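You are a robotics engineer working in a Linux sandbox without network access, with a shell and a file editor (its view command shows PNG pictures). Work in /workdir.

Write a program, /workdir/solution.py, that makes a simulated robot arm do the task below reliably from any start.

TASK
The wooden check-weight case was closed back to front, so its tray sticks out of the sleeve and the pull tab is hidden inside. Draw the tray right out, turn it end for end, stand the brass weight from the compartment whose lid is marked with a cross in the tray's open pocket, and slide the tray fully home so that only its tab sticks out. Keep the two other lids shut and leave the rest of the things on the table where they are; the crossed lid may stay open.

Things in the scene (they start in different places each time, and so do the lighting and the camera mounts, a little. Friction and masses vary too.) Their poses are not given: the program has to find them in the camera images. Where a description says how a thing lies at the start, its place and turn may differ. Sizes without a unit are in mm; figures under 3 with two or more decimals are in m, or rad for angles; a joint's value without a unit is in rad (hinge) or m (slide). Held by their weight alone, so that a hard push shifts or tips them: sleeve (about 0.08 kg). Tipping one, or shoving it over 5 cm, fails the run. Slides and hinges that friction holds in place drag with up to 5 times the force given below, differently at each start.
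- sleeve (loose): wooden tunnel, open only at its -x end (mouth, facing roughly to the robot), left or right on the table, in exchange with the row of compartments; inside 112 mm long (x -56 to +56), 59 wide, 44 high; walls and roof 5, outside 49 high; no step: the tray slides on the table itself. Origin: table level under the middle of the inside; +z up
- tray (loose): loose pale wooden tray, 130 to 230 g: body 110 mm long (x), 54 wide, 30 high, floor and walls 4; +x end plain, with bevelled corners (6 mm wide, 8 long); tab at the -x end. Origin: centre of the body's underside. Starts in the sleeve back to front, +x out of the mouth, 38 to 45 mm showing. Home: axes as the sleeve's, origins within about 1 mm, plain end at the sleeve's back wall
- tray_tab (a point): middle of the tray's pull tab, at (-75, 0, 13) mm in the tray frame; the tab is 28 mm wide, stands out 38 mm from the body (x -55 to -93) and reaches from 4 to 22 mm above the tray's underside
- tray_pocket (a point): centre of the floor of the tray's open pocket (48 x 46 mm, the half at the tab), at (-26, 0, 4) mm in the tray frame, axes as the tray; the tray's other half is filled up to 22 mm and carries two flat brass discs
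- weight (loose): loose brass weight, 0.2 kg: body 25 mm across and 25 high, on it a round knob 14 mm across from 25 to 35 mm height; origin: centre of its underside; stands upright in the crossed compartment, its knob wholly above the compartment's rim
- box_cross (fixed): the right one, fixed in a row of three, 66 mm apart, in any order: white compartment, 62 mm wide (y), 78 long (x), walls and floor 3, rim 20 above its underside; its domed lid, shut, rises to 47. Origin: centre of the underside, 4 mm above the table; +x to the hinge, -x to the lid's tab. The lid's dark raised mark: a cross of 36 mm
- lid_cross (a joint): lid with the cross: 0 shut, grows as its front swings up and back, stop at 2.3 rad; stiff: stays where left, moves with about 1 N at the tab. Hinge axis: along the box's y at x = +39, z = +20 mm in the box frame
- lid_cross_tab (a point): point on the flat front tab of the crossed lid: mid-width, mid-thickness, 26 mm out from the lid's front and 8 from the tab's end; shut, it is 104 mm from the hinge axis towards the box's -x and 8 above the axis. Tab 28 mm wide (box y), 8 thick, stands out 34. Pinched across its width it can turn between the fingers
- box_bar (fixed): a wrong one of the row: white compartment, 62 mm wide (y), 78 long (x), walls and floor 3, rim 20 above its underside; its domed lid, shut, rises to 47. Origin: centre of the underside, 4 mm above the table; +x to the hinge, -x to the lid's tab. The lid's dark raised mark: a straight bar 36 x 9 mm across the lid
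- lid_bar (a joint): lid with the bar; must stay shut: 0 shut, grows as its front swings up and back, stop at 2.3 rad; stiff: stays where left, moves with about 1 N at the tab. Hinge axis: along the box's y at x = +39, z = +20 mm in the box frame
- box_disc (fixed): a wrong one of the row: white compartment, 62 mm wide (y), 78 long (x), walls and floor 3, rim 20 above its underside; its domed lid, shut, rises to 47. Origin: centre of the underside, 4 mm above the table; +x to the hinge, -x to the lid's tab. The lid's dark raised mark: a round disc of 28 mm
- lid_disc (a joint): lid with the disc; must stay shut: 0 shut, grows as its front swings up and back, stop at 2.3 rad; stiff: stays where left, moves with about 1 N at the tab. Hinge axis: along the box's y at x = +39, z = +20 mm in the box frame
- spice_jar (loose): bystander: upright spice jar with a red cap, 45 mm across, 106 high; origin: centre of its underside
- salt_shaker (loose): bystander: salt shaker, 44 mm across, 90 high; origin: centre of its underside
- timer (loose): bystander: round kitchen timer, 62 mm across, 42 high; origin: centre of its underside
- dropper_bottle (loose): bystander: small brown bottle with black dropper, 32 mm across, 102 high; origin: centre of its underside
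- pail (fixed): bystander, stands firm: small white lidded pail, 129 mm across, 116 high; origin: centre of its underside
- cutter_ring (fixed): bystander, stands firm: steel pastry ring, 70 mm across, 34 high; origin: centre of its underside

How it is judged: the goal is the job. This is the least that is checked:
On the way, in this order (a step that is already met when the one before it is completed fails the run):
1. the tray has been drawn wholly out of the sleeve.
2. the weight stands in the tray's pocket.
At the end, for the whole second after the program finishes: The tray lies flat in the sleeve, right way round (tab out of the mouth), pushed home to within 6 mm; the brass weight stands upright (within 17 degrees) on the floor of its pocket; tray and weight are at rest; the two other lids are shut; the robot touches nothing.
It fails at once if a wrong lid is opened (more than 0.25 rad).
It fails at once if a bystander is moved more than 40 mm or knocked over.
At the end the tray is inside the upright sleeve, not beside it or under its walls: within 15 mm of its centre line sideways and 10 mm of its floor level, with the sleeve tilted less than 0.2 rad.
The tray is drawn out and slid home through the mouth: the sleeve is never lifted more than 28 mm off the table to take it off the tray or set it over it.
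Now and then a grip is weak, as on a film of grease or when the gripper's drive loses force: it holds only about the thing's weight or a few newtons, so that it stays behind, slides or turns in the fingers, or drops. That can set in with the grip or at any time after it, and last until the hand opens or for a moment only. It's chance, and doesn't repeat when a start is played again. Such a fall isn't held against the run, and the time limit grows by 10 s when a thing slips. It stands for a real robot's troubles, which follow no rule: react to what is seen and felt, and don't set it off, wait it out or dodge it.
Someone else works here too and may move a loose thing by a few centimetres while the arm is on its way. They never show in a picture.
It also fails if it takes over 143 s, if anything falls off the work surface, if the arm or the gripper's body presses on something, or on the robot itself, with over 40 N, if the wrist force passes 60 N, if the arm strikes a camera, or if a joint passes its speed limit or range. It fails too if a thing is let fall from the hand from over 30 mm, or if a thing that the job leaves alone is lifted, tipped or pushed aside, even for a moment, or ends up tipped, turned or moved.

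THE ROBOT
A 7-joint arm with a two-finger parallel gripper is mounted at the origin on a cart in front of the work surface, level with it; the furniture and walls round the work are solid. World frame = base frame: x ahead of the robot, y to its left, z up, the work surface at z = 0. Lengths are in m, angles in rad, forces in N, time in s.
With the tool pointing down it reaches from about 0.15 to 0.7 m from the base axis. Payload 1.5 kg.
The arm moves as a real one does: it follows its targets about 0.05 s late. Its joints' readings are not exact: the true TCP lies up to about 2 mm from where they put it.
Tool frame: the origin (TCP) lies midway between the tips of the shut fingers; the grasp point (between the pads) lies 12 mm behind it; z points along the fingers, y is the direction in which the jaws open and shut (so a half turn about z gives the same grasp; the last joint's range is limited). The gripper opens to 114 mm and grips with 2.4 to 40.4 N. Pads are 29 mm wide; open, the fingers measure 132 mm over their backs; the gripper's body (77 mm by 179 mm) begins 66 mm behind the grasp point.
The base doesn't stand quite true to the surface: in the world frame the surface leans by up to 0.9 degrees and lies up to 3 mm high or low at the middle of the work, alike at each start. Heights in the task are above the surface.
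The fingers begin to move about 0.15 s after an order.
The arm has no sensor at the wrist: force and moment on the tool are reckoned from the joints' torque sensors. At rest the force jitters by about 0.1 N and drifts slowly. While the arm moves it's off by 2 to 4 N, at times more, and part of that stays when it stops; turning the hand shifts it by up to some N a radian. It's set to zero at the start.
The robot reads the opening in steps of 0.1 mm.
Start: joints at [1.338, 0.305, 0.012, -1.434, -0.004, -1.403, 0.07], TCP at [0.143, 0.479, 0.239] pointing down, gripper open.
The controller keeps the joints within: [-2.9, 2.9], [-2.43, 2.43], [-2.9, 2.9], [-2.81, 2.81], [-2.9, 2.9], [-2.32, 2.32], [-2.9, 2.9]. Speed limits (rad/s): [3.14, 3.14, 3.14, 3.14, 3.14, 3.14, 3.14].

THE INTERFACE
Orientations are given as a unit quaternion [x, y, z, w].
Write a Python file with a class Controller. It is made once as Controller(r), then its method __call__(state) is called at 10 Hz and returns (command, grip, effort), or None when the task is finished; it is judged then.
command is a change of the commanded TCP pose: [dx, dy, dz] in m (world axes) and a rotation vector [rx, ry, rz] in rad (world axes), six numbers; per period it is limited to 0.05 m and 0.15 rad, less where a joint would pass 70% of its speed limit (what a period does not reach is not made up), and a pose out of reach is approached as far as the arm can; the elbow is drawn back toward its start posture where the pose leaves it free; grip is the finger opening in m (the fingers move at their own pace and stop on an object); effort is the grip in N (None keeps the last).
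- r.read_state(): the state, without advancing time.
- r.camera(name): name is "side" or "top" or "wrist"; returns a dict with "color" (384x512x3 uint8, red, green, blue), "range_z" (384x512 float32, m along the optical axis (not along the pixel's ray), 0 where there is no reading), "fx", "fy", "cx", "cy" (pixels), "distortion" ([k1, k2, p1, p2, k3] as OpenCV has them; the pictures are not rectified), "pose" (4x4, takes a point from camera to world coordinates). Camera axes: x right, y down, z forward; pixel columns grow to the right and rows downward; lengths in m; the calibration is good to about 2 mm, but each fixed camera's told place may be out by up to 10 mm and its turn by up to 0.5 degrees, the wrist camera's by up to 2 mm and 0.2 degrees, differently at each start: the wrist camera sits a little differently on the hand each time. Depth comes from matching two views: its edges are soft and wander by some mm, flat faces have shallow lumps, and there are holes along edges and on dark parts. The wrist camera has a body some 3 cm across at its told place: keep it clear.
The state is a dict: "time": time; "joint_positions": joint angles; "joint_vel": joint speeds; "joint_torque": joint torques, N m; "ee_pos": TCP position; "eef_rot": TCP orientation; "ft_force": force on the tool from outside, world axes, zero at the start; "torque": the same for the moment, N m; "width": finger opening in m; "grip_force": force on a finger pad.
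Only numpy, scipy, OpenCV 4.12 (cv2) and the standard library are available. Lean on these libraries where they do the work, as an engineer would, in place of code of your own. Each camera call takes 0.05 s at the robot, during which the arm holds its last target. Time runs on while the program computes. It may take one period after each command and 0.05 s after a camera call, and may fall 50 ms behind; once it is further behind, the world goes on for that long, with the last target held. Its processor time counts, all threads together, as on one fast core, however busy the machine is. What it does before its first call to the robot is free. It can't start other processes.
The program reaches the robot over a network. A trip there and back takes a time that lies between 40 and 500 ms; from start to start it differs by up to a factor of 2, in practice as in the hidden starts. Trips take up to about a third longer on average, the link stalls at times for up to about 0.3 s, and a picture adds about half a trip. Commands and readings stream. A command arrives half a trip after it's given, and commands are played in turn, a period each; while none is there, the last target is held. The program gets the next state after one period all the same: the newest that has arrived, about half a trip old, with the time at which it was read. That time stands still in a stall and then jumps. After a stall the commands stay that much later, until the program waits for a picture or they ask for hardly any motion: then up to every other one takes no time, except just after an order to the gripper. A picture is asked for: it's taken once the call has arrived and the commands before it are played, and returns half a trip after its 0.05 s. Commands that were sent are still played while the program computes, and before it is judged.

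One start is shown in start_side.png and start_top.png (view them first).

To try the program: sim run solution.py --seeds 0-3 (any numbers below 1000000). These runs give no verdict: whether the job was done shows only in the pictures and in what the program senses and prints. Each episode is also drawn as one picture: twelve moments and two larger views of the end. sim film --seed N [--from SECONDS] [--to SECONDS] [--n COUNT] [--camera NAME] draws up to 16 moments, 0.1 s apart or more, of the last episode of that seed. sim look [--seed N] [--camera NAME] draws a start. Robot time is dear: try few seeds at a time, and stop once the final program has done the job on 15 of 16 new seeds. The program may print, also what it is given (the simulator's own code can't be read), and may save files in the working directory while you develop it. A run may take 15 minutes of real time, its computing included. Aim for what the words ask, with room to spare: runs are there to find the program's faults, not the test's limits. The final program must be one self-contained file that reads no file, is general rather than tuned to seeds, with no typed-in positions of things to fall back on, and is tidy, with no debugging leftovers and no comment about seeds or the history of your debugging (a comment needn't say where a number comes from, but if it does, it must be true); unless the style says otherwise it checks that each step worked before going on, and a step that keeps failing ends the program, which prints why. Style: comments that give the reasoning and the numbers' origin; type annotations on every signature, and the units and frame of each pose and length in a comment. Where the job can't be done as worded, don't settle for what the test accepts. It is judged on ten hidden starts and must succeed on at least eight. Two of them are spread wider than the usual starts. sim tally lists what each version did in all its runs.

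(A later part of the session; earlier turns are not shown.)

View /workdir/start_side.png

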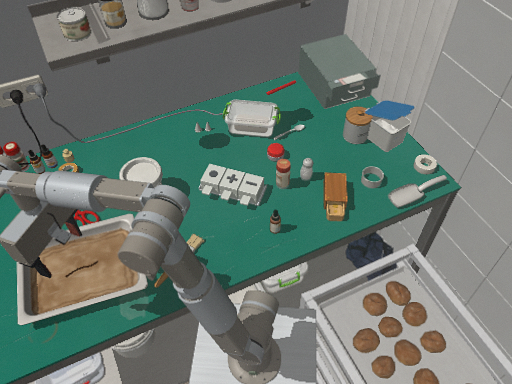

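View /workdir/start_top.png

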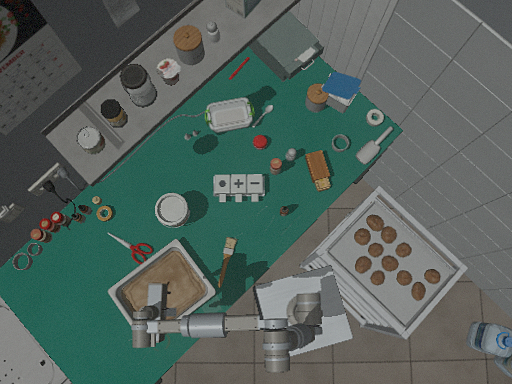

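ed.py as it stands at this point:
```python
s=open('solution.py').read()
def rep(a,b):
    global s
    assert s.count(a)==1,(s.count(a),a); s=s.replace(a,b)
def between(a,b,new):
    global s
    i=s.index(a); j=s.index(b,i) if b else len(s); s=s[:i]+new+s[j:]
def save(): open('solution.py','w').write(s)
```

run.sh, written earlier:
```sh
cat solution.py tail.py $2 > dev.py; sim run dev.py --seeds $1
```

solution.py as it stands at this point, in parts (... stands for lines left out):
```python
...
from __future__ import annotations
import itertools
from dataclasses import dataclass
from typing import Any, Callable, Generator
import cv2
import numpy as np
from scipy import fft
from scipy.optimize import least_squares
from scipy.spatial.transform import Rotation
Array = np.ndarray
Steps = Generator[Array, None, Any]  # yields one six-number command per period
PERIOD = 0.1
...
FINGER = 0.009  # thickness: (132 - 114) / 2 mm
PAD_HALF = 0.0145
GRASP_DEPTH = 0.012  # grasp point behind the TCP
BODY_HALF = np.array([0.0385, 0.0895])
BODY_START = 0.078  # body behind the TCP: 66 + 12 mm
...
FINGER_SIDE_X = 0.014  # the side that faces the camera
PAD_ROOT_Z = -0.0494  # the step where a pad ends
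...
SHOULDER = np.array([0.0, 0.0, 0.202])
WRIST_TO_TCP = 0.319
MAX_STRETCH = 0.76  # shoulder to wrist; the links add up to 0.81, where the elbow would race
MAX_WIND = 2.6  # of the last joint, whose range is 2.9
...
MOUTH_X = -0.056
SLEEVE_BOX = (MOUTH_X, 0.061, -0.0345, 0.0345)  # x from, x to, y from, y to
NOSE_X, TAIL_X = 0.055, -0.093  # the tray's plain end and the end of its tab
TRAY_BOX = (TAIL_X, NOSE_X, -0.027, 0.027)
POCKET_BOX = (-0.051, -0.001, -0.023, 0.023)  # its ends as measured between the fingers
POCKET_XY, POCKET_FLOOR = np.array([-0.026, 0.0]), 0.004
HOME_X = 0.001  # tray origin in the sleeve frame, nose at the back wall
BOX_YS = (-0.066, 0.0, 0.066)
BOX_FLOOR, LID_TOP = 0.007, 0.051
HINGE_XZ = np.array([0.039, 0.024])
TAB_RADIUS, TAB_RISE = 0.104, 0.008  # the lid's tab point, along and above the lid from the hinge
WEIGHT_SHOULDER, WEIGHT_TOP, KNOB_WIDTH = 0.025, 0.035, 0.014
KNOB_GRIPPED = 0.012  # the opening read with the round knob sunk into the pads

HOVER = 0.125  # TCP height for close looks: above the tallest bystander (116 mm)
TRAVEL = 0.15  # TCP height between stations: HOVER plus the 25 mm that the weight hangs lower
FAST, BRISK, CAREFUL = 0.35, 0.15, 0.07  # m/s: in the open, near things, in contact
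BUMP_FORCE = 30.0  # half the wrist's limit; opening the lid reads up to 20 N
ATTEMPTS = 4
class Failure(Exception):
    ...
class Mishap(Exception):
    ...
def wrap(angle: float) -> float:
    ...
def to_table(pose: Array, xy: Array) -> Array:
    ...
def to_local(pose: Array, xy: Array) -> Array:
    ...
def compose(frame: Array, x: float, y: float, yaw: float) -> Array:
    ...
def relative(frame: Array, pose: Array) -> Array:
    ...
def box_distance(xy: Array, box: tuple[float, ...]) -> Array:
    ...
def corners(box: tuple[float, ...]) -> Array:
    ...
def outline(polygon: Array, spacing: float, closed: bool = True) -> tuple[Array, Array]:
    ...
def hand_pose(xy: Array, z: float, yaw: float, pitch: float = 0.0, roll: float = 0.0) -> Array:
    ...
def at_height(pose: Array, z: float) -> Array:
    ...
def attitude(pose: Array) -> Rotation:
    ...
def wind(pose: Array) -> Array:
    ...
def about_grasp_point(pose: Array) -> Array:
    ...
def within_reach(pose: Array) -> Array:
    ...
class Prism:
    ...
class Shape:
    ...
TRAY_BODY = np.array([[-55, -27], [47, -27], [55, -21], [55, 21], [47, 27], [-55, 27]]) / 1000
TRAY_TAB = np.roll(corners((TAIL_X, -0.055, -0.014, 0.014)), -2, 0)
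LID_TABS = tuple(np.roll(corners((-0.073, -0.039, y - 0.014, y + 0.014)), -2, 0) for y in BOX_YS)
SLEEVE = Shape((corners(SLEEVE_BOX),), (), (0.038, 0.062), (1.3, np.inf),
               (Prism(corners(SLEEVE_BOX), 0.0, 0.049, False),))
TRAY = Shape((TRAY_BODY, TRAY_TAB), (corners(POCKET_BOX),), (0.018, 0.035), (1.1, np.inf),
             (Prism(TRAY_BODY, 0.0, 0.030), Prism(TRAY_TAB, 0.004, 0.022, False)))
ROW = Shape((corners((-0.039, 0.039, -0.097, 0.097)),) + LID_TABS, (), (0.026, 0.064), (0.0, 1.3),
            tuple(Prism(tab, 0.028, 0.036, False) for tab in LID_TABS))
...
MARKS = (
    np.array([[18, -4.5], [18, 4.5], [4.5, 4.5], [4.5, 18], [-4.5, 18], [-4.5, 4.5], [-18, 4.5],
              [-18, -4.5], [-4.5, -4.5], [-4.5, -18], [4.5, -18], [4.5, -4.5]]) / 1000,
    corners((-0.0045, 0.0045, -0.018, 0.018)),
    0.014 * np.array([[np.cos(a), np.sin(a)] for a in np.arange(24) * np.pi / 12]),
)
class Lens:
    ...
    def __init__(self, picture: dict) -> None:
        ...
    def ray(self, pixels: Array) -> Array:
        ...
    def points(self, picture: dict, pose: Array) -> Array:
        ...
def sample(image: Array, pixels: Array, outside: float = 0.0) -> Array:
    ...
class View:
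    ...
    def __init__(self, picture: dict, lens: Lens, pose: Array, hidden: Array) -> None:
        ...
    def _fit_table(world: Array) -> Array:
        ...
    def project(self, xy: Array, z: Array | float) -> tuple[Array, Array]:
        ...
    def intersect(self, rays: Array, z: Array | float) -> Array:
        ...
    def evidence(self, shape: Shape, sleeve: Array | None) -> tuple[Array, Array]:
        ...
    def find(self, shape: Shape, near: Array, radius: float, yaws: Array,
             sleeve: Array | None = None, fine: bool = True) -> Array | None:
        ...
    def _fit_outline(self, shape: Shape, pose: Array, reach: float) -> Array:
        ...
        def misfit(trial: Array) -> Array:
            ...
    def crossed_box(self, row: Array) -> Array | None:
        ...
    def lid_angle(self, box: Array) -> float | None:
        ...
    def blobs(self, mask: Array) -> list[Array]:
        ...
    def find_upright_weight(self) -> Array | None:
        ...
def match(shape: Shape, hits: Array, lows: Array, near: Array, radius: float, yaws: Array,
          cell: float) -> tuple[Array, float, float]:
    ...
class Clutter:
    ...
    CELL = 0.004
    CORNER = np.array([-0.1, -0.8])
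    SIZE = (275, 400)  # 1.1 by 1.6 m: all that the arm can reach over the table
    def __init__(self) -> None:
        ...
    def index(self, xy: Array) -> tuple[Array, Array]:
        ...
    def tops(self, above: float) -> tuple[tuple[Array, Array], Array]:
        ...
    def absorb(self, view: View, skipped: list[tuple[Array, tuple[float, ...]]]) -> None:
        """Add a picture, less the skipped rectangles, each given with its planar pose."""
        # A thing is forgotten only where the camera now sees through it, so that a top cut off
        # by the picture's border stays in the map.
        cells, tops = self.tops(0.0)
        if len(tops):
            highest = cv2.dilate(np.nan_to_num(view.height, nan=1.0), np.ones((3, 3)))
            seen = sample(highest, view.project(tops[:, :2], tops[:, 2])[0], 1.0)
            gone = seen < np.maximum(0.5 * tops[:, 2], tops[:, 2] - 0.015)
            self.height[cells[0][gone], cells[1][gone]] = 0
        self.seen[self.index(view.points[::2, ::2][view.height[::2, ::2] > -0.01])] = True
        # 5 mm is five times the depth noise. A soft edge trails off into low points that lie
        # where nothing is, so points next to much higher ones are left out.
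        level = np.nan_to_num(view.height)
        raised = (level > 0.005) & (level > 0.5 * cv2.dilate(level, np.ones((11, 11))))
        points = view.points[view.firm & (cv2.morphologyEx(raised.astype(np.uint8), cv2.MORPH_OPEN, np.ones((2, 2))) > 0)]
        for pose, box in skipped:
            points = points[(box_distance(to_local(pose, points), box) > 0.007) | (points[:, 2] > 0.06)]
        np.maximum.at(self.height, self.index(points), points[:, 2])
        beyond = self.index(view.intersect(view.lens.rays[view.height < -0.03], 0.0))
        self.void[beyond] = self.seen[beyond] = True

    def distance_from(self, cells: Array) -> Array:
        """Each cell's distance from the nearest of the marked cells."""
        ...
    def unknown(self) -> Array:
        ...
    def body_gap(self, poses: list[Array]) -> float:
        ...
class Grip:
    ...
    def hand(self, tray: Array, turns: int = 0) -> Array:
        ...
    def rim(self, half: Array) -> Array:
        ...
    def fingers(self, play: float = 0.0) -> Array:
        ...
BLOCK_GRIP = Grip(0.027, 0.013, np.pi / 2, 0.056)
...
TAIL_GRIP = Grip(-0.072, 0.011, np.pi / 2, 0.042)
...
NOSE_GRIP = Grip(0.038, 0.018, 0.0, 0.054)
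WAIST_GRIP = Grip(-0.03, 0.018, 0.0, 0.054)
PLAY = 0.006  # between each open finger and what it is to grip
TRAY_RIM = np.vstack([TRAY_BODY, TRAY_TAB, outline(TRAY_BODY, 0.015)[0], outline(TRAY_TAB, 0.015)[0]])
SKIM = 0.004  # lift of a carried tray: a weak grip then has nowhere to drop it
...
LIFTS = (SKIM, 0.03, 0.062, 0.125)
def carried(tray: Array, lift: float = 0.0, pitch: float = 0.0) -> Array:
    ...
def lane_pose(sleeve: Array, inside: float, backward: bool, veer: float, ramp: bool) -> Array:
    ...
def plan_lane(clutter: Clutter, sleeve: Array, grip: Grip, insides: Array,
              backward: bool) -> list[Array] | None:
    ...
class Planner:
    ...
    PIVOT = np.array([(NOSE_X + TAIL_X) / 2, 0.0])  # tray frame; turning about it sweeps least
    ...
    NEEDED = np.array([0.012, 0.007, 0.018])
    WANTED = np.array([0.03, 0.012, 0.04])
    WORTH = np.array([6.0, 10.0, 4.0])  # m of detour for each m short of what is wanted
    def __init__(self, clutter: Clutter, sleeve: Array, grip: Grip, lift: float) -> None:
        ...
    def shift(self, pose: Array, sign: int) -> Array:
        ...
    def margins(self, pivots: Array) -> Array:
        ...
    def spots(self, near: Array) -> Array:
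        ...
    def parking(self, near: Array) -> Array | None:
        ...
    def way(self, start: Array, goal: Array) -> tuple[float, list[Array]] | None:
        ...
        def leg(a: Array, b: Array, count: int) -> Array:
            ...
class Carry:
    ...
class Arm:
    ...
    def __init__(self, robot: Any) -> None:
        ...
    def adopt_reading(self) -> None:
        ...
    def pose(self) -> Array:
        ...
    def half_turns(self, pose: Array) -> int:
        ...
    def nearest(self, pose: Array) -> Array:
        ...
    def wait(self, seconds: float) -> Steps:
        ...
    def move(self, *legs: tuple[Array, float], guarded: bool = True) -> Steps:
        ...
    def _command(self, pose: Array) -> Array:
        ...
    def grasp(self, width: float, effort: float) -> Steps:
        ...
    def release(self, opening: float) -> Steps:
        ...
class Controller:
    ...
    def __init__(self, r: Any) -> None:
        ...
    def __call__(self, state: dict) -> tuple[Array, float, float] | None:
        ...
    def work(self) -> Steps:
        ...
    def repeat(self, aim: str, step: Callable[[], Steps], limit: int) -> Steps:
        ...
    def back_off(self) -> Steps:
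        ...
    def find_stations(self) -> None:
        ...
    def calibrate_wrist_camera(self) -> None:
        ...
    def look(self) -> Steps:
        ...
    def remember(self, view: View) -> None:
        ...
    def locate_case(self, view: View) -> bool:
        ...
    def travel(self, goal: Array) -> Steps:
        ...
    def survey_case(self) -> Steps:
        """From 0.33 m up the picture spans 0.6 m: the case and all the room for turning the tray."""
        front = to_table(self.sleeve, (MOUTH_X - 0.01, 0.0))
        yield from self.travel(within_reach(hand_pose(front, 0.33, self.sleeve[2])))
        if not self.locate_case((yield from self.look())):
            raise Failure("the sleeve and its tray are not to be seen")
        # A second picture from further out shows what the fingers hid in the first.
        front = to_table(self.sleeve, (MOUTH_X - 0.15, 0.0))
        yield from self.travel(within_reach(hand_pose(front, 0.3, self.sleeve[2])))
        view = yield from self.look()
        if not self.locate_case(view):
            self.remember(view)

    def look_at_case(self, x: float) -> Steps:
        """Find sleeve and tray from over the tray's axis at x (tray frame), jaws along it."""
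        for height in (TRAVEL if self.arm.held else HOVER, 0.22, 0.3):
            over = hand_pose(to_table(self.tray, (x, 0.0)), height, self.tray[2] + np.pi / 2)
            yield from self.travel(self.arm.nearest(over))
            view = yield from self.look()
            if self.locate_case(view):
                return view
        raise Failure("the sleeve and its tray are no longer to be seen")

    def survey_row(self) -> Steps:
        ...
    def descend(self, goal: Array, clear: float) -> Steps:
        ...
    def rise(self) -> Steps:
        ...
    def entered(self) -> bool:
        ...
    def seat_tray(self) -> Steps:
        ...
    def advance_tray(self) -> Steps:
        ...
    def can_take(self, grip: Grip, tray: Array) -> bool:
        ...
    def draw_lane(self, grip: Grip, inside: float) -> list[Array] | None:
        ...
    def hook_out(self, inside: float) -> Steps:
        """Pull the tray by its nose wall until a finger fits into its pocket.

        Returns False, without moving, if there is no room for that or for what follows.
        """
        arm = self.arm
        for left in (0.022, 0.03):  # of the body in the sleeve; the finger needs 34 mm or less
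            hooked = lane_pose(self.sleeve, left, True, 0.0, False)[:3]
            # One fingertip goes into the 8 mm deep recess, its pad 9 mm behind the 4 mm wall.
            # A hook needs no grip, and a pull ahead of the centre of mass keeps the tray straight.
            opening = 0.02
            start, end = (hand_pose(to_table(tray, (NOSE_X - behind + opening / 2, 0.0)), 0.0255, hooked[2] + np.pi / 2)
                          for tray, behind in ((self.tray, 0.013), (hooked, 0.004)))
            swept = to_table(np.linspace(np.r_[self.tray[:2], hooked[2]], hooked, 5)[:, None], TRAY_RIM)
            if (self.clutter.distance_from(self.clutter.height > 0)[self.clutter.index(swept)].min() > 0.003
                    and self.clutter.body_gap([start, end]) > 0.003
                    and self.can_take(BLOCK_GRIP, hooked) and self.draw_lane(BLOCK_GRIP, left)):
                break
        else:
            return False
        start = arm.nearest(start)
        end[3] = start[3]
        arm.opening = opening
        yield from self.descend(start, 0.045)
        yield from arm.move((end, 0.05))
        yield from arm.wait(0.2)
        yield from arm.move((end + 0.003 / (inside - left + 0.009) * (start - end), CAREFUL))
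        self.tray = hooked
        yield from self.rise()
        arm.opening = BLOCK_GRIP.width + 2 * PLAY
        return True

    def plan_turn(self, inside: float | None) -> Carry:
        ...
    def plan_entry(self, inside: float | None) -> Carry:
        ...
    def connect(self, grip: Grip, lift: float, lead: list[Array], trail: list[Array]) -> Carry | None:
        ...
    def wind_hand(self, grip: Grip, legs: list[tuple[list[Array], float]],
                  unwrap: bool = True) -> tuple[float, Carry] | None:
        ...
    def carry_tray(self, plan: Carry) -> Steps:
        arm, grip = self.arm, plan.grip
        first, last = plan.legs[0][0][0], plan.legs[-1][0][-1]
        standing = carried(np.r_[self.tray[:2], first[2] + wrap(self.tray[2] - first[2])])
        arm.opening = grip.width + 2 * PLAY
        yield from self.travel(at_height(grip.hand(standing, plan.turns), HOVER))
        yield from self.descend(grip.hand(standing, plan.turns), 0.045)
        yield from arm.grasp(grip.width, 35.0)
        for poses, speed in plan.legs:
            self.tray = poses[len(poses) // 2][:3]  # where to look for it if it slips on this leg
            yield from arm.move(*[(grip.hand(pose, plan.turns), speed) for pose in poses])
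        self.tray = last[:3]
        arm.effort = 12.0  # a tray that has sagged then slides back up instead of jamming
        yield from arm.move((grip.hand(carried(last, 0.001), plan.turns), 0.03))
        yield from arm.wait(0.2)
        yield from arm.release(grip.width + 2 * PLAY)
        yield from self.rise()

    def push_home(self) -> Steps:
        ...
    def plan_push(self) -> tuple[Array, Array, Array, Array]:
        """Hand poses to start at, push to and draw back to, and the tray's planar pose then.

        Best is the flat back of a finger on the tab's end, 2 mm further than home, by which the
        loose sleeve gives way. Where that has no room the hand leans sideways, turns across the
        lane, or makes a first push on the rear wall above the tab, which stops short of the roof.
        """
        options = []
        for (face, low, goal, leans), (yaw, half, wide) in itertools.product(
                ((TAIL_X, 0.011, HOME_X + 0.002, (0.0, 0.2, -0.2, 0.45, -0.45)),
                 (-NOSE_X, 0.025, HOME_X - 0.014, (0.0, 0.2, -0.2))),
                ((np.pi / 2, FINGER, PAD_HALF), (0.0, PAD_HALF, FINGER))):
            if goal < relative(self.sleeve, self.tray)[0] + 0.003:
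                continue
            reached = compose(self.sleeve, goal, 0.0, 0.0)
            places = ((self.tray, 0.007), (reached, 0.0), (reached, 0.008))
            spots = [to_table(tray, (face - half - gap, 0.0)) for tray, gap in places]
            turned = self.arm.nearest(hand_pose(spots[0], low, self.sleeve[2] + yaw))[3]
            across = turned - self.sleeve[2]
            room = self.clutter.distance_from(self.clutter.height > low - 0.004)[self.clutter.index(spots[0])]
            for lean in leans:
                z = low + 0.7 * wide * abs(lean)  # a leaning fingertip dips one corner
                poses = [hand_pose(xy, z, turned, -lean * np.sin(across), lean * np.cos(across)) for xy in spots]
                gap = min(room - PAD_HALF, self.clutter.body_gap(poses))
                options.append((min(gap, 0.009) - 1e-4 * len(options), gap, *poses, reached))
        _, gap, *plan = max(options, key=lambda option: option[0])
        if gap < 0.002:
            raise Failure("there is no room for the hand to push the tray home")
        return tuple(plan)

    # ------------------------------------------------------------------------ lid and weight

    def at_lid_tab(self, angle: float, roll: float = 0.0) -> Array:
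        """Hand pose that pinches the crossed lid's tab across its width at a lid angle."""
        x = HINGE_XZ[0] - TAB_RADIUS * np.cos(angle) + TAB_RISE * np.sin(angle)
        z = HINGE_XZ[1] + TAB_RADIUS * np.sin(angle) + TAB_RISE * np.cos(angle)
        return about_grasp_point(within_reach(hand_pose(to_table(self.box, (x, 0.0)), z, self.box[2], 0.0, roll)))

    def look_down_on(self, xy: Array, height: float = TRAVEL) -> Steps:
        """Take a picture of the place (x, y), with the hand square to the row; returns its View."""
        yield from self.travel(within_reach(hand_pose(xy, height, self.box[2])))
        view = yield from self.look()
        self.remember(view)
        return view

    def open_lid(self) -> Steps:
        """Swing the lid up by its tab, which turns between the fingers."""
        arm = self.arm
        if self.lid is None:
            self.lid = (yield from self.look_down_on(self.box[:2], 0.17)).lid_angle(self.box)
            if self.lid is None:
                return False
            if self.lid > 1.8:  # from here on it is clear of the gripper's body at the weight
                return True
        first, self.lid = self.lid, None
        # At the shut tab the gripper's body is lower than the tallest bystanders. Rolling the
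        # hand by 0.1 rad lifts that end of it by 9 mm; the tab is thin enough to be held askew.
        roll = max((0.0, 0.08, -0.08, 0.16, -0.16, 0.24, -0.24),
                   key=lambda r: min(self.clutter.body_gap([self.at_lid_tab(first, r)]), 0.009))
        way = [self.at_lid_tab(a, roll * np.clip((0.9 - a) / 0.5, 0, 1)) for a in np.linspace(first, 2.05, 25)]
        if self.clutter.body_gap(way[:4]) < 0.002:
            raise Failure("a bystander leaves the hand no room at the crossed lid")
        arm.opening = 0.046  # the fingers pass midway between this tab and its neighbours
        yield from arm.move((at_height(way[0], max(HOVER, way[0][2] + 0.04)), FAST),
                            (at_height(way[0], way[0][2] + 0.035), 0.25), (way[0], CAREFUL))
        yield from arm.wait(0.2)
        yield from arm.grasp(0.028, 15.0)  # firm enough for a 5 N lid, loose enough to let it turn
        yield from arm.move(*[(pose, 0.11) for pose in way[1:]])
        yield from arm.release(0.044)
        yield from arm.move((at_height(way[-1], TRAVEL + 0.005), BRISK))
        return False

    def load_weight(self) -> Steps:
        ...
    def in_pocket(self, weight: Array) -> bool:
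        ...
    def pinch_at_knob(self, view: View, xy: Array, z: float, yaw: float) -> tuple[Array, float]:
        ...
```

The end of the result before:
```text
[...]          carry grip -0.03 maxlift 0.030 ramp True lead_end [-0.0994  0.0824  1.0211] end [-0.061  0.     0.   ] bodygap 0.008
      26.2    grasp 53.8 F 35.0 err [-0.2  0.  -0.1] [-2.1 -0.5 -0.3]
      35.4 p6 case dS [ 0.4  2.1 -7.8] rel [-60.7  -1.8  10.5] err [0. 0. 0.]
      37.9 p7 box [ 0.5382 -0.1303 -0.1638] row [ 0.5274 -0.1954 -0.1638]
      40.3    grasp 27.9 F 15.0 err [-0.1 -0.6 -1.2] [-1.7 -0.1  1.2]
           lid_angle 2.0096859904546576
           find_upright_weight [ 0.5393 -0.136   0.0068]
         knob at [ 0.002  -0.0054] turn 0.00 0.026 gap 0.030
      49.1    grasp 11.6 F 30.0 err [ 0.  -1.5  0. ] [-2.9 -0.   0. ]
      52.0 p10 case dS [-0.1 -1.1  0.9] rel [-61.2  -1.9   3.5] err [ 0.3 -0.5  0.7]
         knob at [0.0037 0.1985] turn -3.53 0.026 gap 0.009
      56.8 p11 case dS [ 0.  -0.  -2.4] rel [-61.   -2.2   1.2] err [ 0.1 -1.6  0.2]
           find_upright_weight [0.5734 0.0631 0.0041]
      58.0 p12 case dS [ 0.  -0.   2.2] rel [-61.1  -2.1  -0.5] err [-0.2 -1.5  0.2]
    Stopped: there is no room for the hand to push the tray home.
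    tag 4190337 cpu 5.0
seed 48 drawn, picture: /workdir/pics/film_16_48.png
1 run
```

```bash
cd /workdir; cat > replay.py <<'E'
"""Rebuild the controller's belief from a saved run's pictures (no robot time)."""
import sys,pickle; from solution import *
np.set_printoptions(precision=4,suppress=True,linewidth=200)
def run(g):
    try:
        while 1: next(g)
    except StopIteration as e: return e.value
def rebuild(tag,upto=None):
    d=pickle.load(open(f'data/r{tag}.pkl','rb')); P=d['pics']; ev={e[0]:e for e in d['ev'] if e[0]!='carry'}
    class R:
        i=0
        def read_state(s): return P[s.i][2]
        def camera(s,n): return P[s.i][1]
    r=R(); c=Controller(r); c.find_stations(); r.i=1; c.calibrate_wrist_camera(); V={}
    for i in range(2,upto or len(P)):
        r.i=i; V[i]=run(c.look())
        if i in ev: c.sleeve,c.tray=ev[i][1:3]
        c.remember(V[i])
    return c,V,d
def mapimg(c,centre):
    h=c.clutter.height
    im=cv2.applyColorMap((h/.12*255).clip(0,255).astype('u1'),cv2.COLORMAP_TURBO); im[c.clutter.unknown()]=80; im[c.clutter.void]=160
    im=cv2.resize(im,None,fx=4,fy=4,interpolation=0); q=np.rint((centre[:2]-Clutter.CORNER)*1000).astype(int)
    return np.ascontiguousarray(im[q[0]-192:q[0]+192,q[1]-256:q[1]+256][::-1,::-1])
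E
python3 - <<'E'
from replay import *
c,V,d=rebuild('3444491'); c.box=np.array([0.5946,0.3335,-0.1079])
t=c.clutter.tops(.08)[1]; l=to_local(c.box,t); k=np.abs(l[:,1]).argsort()[:3]; print(l[k],t[k,2])
print([round(c.clutter.body_gap([c.at_lid_tab(0,r)]),4) for r in np.arange(-.5,.51,.1)])
a=np.hstack([d['pics'][8][1]['color'][...,::-1],mapimg(c,c.box)])
c,V,d=rebuild('4190337')
t=c.clutter.tops(.095)[1]; l=to_local(c.sleeve,t); m=(l[:,0]>-.22); print(l[m].min(0),l[m].max(0),t[m,2].max())
cv2.imwrite('m.png',np.vstack([a,np.hstack([d['pics'][12][1]['color'][...,::-1],mapimg(c,c.tray)])]))
for tag in ('3590600','3603612'):
    d=pickle.load(open(f'data/r{tag}.pkl','rb')); e=[e for e in d['ev'] if e[0]=='carry'][0]; P=np.array(e[2]); s=e[-1]
    P=np.vstack([np.linspace(a,b,5) for a,b in zip(P[9:],P[10:])]); rim=np.vstack([outline(TRAY_BODY,.001)[0],outline(TRAY_TAB,.001)[0]])
    print(box_distance(to_local(s,to_table(P[:,None],rim)),SLEEVE_BOX).min())
E
```

View /workdir/m.png

```text
[[-0.1079  0.025 ]
 [-0.1039  0.0255]
 [-0.1     0.0259]] [0.1133 0.115  0.1142]
[np.float64(-0.038), np.float64(-0.038), np.float64(-0.0349), np.float64(-0.0318), np.float64(-0.0261), np.float64(-0.0193), np.float64(-0.0153), np.float64(-0.0109), np.float64(-0.0061), np.float64(-0.0004), np.float64(-0.0029)]
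[-0.2115 -0.2293] [-0.0418 -0.0149] 0.12291013449430466
0.01399999999999988
0.011284768699831145
```

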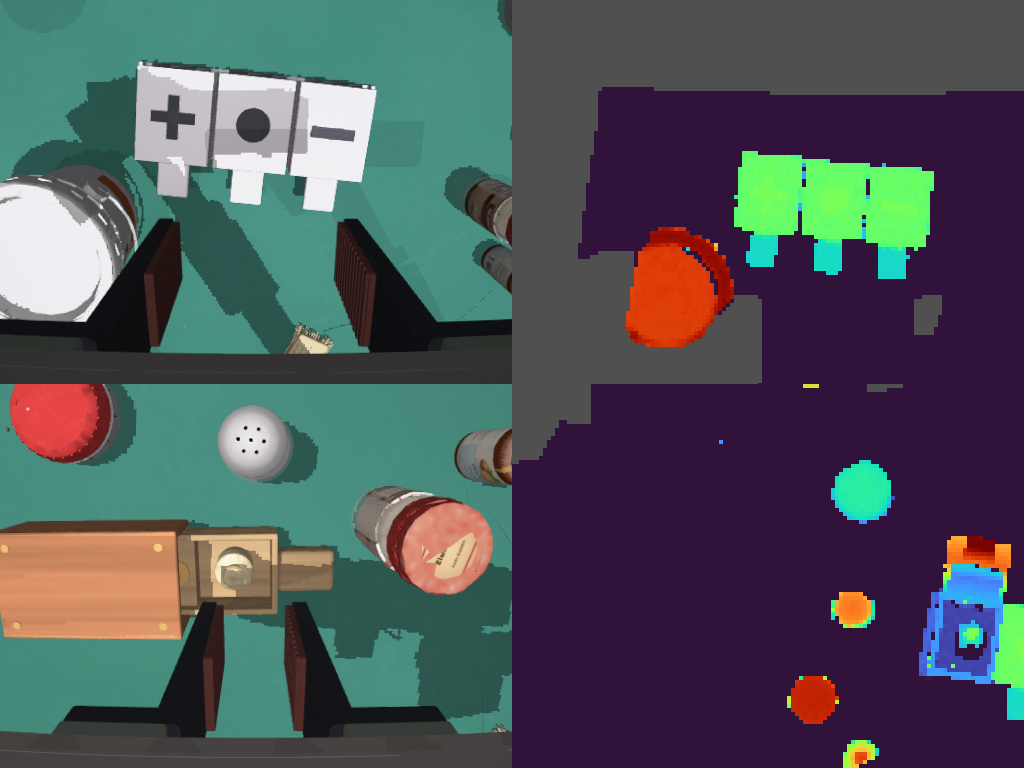

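```bash
cd /workdir; python3 - <<'E'
from ed import *
rep("(0.0, 0.2, -0.2))),","(0.0, 0.2, -0.2, 0.35, -0.35))),")
rep('''        view = yield from self.look()
        if not self.locate_case(view):
            self.remember(view)
''','''        self.remember((yield from self.look()))
''')
between("        for pose, box in skipped:","        beyond =",'''        np.maximum.at(self.height, self.index(points), points[:, 2])
        cells, tops = self.tops(0.0)
        for pose, box in skipped:
            own = (box_distance(to_local(pose, tops), box) < 0.008) & (tops[:, 2] < 0.06)
            self.height[cells[0][own], cells[1][own]] = 0
''')
between("    def at_lid_tab(","    def look_down_on(",'''    def lid_way(self, first: float, pitch: float, roll: float) -> list[Array]:
        """Hand poses that swing the crossed lid by its tab from the given angle to LID_OPEN.

        The hand starts with the given tilt and straightens as the tab rises.
        """
        way = []
        for angle in np.linspace(first, LID_OPEN, 25):
            x = HINGE_XZ[0] - TAB_RADIUS * np.cos(angle) + TAB_RISE * np.sin(angle)
            z = HINGE_XZ[1] + TAB_RADIUS * np.sin(angle) + TAB_RISE * np.cos(angle)
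            tilt = np.clip((1.2 - angle) / 0.9, 0, 1) * np.array([pitch, roll])
            way.append(about_grasp_point(within_reach(hand_pose(to_table(self.box, (x, 0.0)), z, self.box[2], *tilt))))
        return way

    def plan_lid(self, first: float) -> list[Array]:
        """The most upright way of swinging the lid that keeps the gripper's body clear.

        At the shut tab the body is lower than the tallest bystanders. Rolling lifts one end of
        it, and the tab is thin enough to be held askew. Pitching takes it over the lid, up to
        the 0.4 rad at which the fingers would meet the lid's front edge.
        """
        best = (-np.inf, [])
        for pitch, roll in sorted(itertools.product((0.0, 0.17, 0.33), np.arange(-4, 5) / 10), key=np.linalg.norm):
            way = self.lid_way(first, pitch, roll)
            gap = self.clutter.body_gap(way[:14:2])
            if gap > best[0] + 0.001:
                best = (gap, way)
            if gap > 0.007:
                break
        if best[0] < 0.001:
            raise Failure("a bystander leaves the hand no room at the crossed lid")
        return best[1]

''')
between("        first, self.lid = self.lid, None","        yield from arm.wait(0.2)\n        yield from arm.grasp(0.028",'''        way, self.lid = self.plan_lid(self.lid), None
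        arm.opening = 0.04  # 6 mm to the tab on either side, 23 mm to its neighbours
        yield from self.travel(at_height(way[0], max(HOVER + 0.01, way[0][2] + 0.04)))
        yield from arm.move((at_height(way[0], way[0][2] + 0.035), 0.16), (way[0], CAREFUL))
''')
rep("arm.release(0.044)","arm.release(0.04)")
rep("WEIGHT_SHOULDER, WEIGHT_TOP, KNOB","LID_OPEN = 2.05  # short of the stop at 2.3, and well clear of the hand at the weight\nWEIGHT_SHOULDER, WEIGHT_TOP, KNOB")
save()
E
python3 - <<'E'
from replay import *
import glob,time
c,V,d=rebuild('3444491'); c.box=np.array([0.5946,0.3335,-0.1079]); t=time.time()
w=c.plan_lid(0); print(w[0],c.clutter.body_gap(w),time.time()-t)
c,V,d=rebuild('4190337'); p=c.plan_push(); print(p[0],c.clutter.body_gap(p[:2])); c.tray=p[3]; p=c.plan_push(); print(p[0],c.clutter.body_gap(p[:2]))
for f in sorted(glob.glob('data/r*.pkl')):
    L=pickle.load(open(f,'rb'))['log']; out=[]
    for i,(st,p,o,h,e) in enumerate(L):
        if h and st['grip_force']<.8*e and L[i-8][4]==e: out.append((round(st['time'],1),round(st['grip_force'],1),round(st['width']*1000,1)))
    print(f,len(out),out[:3],out[-1:])
E
```

```text
[ 0.5267  0.3444  0.0212 -0.1079  0.33    0.3   ] 0.001949168223845065 0.3993189334869385
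[ 0.5295  0.0607  0.0286 -1.4795 -0.35   -0.    ] 0.00786354738695068
[ 0.5394  0.0636  0.0156 -1.4795 -0.45   -0.    ] 0.015104565818544533
data/r2175620.pkl 0 [] []
data/r2192857.pkl 0 [] []
data/r2596106.pkl 0 [] []
data/r266844.pkl 15 [(20.7, 10.5, 41.9), (20.8, 10.2, 41.9), (20.9, 10.2, 41.9)] [(22.1, 10.2, 41.9)]
data/r2904978.pkl 0 [] []
data/r3190988.pkl 0 [] []
data/r3444491.pkl 0 [] []
data/r3563932.pkl 0 [] []
data/r3590600.pkl 0 [] []
data/r3603612.pkl 0 [] []
data/r3739856.pkl 0 [] []
data/r3871089.pkl 0 [] []
data/r4190337.pkl 0 [] []
data/r437912.pkl 0 [] []
```

```bash
cd /workdir; cat > fault.py <<'E'
FAULTS=eval(open('/workdir/faults.txt').read())   # {grasp number: seconds after the grasp}
class Controller(Controller):
    n=0; was=None; k=0
    def __call__(s,st):
        o=super().__call__(st)
        if o is None: return o
        h=s.arm.held
        if h and not s.was: s.n+=1; s.k=0
        s.was=h; s.k+=1
        if h and s.n in FAULTS and 0<=s.k-round(FAULTS[s.n]*10)<4:
            if s.k==round(FAULTS[s.n]*10): print(_t(s),'*** FAULT grasp',s.n,s.arm.pose)
            return o[0],h+.007,o[2]
        return o
    def look_at_case(s,x):
        if 'nudge' in FAULTS and s.arm.held is None:
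            d=np.r_[np.random.uniform(-.025,.025,2),np.random.uniform(-.15,.15)]; r=relative(s.sleeve,s.tray)
            s.sleeve=s.sleeve+d; s.tray=compose(s.sleeve,*r)
        return (yield from super().look_at_case(x))
E
(sh run.sh 5; sh run.sh 48) | grep -v "case dS" ; echo "{1:3.0,'nudge':1,3:1.0,5:1.9}" > faults.txt; sh run.sh 2-3 fault.py
```

```text
seed 5: ran (69.98 s, 0.73 s of it while the program computed)
  peaks (forces smoothed over 0.04 s; joint_speed as a share of its limit): {'wrist_N': 10.0, 'joint_speed': 0.58}
  printed:
    calib [1.3412 0.1652 0.9654] top [ 0.484 -0.164 -0.2  ] [0.588 0.268 0.   ]
         carry grip 0.027 maxlift 0.004 ramp False lead_end [-0.163   0.     -3.1416] end [-0.1299  0.0614  0.    ] bodygap 0.023
      17.8    grasp 55.8 F 35.0 err [ 0.1  0.1 -0. ] [-0.3 -0.4 -0.2]
         carry grip -0.03 maxlift 0.004 ramp False lead_end [-0.1308  0.061   0.002 ] end [-0.061  0.     0.   ] bodygap 0.057
      29.7    grasp 53.8 F 35.0 err [-0.2 -0.1 -0.1] [ 1.6 -1.9  0.4]
      38.8 p8 box [ 0.5946  0.3334 -0.108 ] row [ 0.5875  0.2678 -0.108 ]
      41.7    grasp 29.3 F 14.8 err [-0.   0.8 -0.1] [ 4.2 -2.1  0.4]
           lid_angle 2.0198171960805333
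           find_upright_weight [0.5887 0.3388 0.0068]
         knob at [-0.0065  0.0047] turn -0.39 0.026 gap 0.026
      50.4    grasp 11.8 F 30.0 err [-0.   0.2 -0.7] [ 3.  -0.9  1.7]
         knob at [-0.1466 -0.5028] turn -3.14 0.026 gap 0.121
           find_upright_weight [ 0.3991 -0.1518  0.0041]
         push [ 0.011  -1.5708  0.      0.    ] gap 0.115
    Done: the tray is home with the weight in its pocket.
    tag 4645494 cpu 5.0
seed 5 drawn, picture: /workdir/pics/film_17_5.png
1 run
seed 48: ran (73.52 s, 0.7 s of it while the program computed)
  peaks (forces smoothed over 0.04 s; joint_speed as a share of its limit): {'wrist_N': 11.96, 'joint_speed': 0.59}
  printed:
    calib [ 1.0743 -1.4924  1.1818] top [0.668 0.06  0.2  ] [ 0.532 -0.208 -0.2  ]
         carry grip 0.038 maxlift 0.030 ramp True lead_end [-0.1582  0.0316  2.8416] end [-0.097  0.086  1.   ] bodygap 0.009
      13.2    grasp 53.8 F 35.0 err [-0.9 -0.1 -2. ] [-1.3 -0.7 -1.4]
         carry grip -0.03 maxlift 0.030 ramp True lead_end [-0.0981  0.0849  1.0045] end [-0.061  0.     0.   ] bodygap 0.008
      26.3    grasp 53.8 F 35.0 err [-0.   0.1 -0.1] [-2.2 -0.1 -0.4]
      36.4 p7 box [ 0.5381 -0.1304 -0.1632] row [ 0.5274 -0.1956 -0.1632]
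      39.1    grasp 27.9 F 15.0 err [-0.1 -0.4 -0.2] [-3.1 -1.3  0. ]
           lid_angle 2.016342669557591
           find_upright_weight [ 0.5392 -0.1356  0.0067]
         knob at [ 0.002  -0.0049] turn 0.00 0.026 gap 0.029
      47.6    grasp 11.6 F 30.0 err [0.2 0.1 0. ] [-2.  -1.3  0.9]
         knob at [0.0039 0.1984] turn -3.53 0.026 gap 0.006
           find_upright_weight [0.5735 0.0648 0.0042]
         push [ 0.0286 -1.5708 -0.35   -0.    ] gap 0.007
         push [ 0.0156 -1.5708 -0.45   -0.    ] gap 0.014
    Done: the tray is home with the weight in its pocket.
    tag 4965505 cpu 5.4
seed 48 drawn, picture: /workdir/pics/film_18_48.png
1 run
seed 2: ran (102.12 s, 1.44 s of it while the program computed)
  peaks (forces smoothed over 0.04 s; joint_speed as a share of its limit): {'wrist_N': 9.49, 'joint_speed': 0.54}
  printed:
    calib [-1.7742  0.1334  0.5996] top [ 0.612  0.204 -0.2  ] [ 0.496 -0.08   0.   ]
       5.1 p2 case dS [ -8.1  -3.5 -47.2] rel [  -40.7     0.3 -3139.7] err [0. 0. 0.]
       9.4 p4 case dS [-23.6  21.4 -48.7] rel [ -40.3    0.1 3134.4] err [-0.1  0.8 -0.5]
      15.5 p5 case dS [ 15.9  -7.7 144.4] rel [ -91.2    3.4 3122.2] err [0.5 0.  0.4]
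         carry grip 0.027 maxlift 0.030 ramp False lead_end [-0.163   0.     -3.1416] end [-0.137  0.     0.   ] bodygap 0.012
      19.3    grasp 55.8 F 35.0 err [ 0.2  0.1 -0.2] [-2.4  2.1  0.4]
      22.2 *** FAULT grasp 1 [ 0.3861  0.1818  0.043  -0.9035 -0.      0.    ]
    23.4 s, trying to turn the tray and enter it: the thing slipped out of the fingers.
      26.7 p6 NOCASE dS [0. 0. 0.] rel [ -185.1   -53.9 -1963.5] err [0.2 0.1 0. ]
      28.2 p7 case dS [ 12.  -26.1   1. ] rel [ -194.7   -41.3 -2171.1] err [-0.1  0.2  0.9]
         carry grip 0.027 maxlift 0.004 ramp False lead_end [-0.1947 -0.0413 -2.1711] end [-0.2957 -0.1763  1.    ] bodygap 0.012
      33.8    grasp 55.8 F 35.0 err [ 0.3  0.3 -0.3] [ 0.3 -0.6 -0.5]
      42.5 p8 NOCASE dS [0. 0. 0.] rel [-295.7 -176.3 1000. ] err [-0.   0.1 -0. ]
      44.2 p9 NOCASE dS [0. 0. 0.] rel [-295.7 -176.3 1000. ] err [0.7 0.3 0.5]
      45.8 p10 case dS [ -6.9 -17.1 150. ] rel [-304.1 -161.8  941.7] err [ 0.2 -0.  -0.1]
         carry grip -0.072 maxlift 0.030 ramp False lead_end [-0.3041 -0.1618  0.9417] end [-0.061  0.     0.   ] bodygap 0.028
      49.8    grasp 41.8 F 35.0 err [ 0.3  0.1 -0.5] [-1.8  0.4 -1.1]
      50.7 *** FAULT grasp 3 [ 0.2577  0.0767  0.041  -0.8969  0.      0.    ]
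    51.9 s, trying to turn the tray and enter it: the thing slipped out of the fingers.
      54.7 p11 NOCASE dS [0. 0. 0.] rel [-224.7  -81.4  588.5] err [-0.1  0.4  0. ]
      56.3 p12 case dS [20.1 10.9  3.3] rel [-251.3 -137.   900.7] err [0.5 0.3 0.3]
         carry grip -0.072 maxlift 0.004 ramp False lead_end [-0.2513 -0.137   0.9007] end [-0.061 -0.     0.   ] bodygap 0.015
      59.9    grasp 41.8 F 35.0 err [ 0.3  0.2 -0. ] [-1.7  0.2 -0.3]
      67.7 p13 case dS [-15.5 -21.4 108.9] rel [-58.5   2.    3.2] err [0.5 1.3 0.3]
      70.6 p14 box [ 0.4856 -0.0775 -0.0549] row [ 0.4856 -0.0775 -0.0549]
      73.5    grasp 27.9 F 15.0 err [-0.7 -0.  -0.4] [-1.2 -2.1  0.8]
      75.3 *** FAULT grasp 5 [ 0.5602 -0.0816  0.1095 -0.0549  0.     -0.    ]
           lid_angle 1.8093569888597656
           find_upright_weight [ 0.4828 -0.0748  0.0066]
         knob at [-0.003   0.0026] turn 0.00 0.026 gap 0.026
      82.6    grasp 11.7 F 30.0 err [-0.1 -0.  -0.2] [-0.8 -2.2 -0.4]
      86.1 p17 case dS [ 0.1 -0.1 -0.6] rel [-59.    2.    6.5] err [-0.5  1.6  0. ]
         knob at [0.0183 0.3007] turn 0.00 0.026 gap 0.034
      90.7 p18 case dS [  5.   17.4 -88.3] rel [-59.    2.   -4.4] err [0.4 0.5 0. ]
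           find_upright_weight [0.5195 0.2217 0.004 ]
      92.2 p19 case dS [  1.1  18.4 -51.8] rel [-60.5   1.8  -0.9] err [-0.3 -0.2  0.3]
         push [ 0.011   1.5708 -0.      0.    ] gap 0.033
     100.6 p20 case dS [ -3.  -12.1  62.4] rel [ 2.5 -0.4  1.1] err [-0.1  1.2 -0. ]
    Done: the tray is home with the weight in its pocket.
    tag 5393856 cpu 9.9
seed 3: ran (89.37 s, 0.84 s of it while the program computed)
  peaks (forces smoothed over 0.04 s; joint_speed as a share of its limit): {'wrist_N': 30.23, 'joint_speed': 0.57}
  printed:
    calib [-0.3595 -0.2623 -0.041 ] top [ 0.604 -0.168  0.2  ] [ 0.572  0.104 -0.2  ]
       6.1 p2 case dS [   6.5   20.3 -149.7] rel [ -45.1   -0.3 3134.8] err [0. 0. 0.]
      10.3 p4 case dS [  9.7 -15.4 141.9] rel [  -44.8    -0.1 -3141. ] err [-0.2  0.  -0. ]
      16.1 p5 case dS [ -10.4   23.  -115.8] rel [  -91.6    -0.6 -3139.9] err [-0.4  0.8 -0.1]
         carry grip 0.027 maxlift 0.004 ramp False lead_end [-0.163  -0.     -3.1416] end [-0.137 -0.     0.   ] bodygap 0.038
      19.6    grasp 55.8 F 35.0 err [ 0.2 -0.  -0. ] [-0.7 -0.5 -0.7]
      22.5 *** FAULT grasp 1 [ 0.4557 -0.1849  0.017  -0.0774  0.      0.    ]
    23.7 s, trying to turn the tray and enter it: the thing slipped out of the fingers.
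      27.1 p6 case dS [26.4 -6.9 82.2] rel [-183.9 -110.1  746.2] err [ 0.3 -0.2 -0. ]
         carry grip -0.03 maxlift 0.062 ramp False lead_end [-0.1839 -0.1101  0.7462] end [-0.061  0.     0.   ] bodygap 0.001
    31.8 s, trying to turn the tray and enter it: the fingers shut to 0.4 mm, not 54.
      35.2 p7 case dS [ -15.4   17.1 -117.6] rel [-175.3  -79.9  461.2] err [ 0.9 -0.5 -0.1]
         carry grip -0.03 maxlift 0.062 ramp False lead_end [-0.1753 -0.0799  0.4612] end [-0.061  0.     0.   ] bodygap 0.000
    39.8 s, trying to turn the tray and enter it: the fingers shut to 0.4 mm, not 54.
      43.3 p8 case dS [10.   8.4 50.4] rel [-134.   -87.6 1308.9] err [-0.1  0.1 -0. ]
         carry grip 0.027 maxlift 0.004 ramp False lead_end [-0.134  -0.0876  1.3089] end [-0.137 -0.     0.   ] bodygap 0.009
      48.3    grasp 55.8 F 35.0 err [-0.8  0.5 -1.5] [ 0.8 -1.4 -3.5]
      53.6 p9 case dS [  -2.8   17.2 -143.8] rel [-139.    -2.2    5.4] err [0.5 0.2 0.2]
         carry grip -0.072 maxlift 0.004 ramp False lead_end [-0.061 -0.     0.   ] end [-0.061 -0.     0.   ] bodygap 0.041
      57.1    grasp 41.8 F 35.0 err [-0.1  0.1 -0.6] [-0.3 -2.8 -0.7]
      58.0 *** FAULT grasp 3 [ 0.4373 -0.1553  0.015  -1.5251  0.     -0.    ]
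      62.4 p10 case dS [ -6.9   7.8 -60. ] rel [-57.3   1.2   3.9] err [-0.3  0.   0.1]
      66.0 p11 box [ 0.5527  0.0497 -0.2675] row [ 0.5701  0.1134 -0.2675]
      68.9    grasp 27.9 F 15.0 err [ 0.3 -0.1 -0.7] [ 2.2 -0.1 -0.8]
           lid_angle 2.013323479061849
           find_upright_weight [0.5519 0.0538 0.0066]
         knob at [-0.0019  0.0038] turn -0.39 0.026 gap 0.017
      79.5    grasp 11.5 F 30.0 err [-0.1  0.  -0.5] [-1.8 -0.7  0.3]
      81.3 *** FAULT grasp 5 [ 0.5245 -0.1449  0.15   -1.4898  0.     -0.    ]
      82.7 p14 case dS [ -0.3   0.6 -15.3] rel [-57.2  -2.4  38.1] err [0.5 0.3 0. ]
         knob at [ 0.0251 -0.204 ] turn -3.14 0.026 gap 0.041
    82.7 s, trying to put the weight into the pocket: the thing slipped out of the fingers.
           find_upright_weight None
           find_upright_weight None
    Stopped: the weight is not to be seen standing anywhere.
    tag 5329846 cpu 6.3
seed 2 drawn, picture: /workdir/pics/film_20_2.png
seed 3 drawn, picture: /workdir/pics/film_20_3.png
2 run
```

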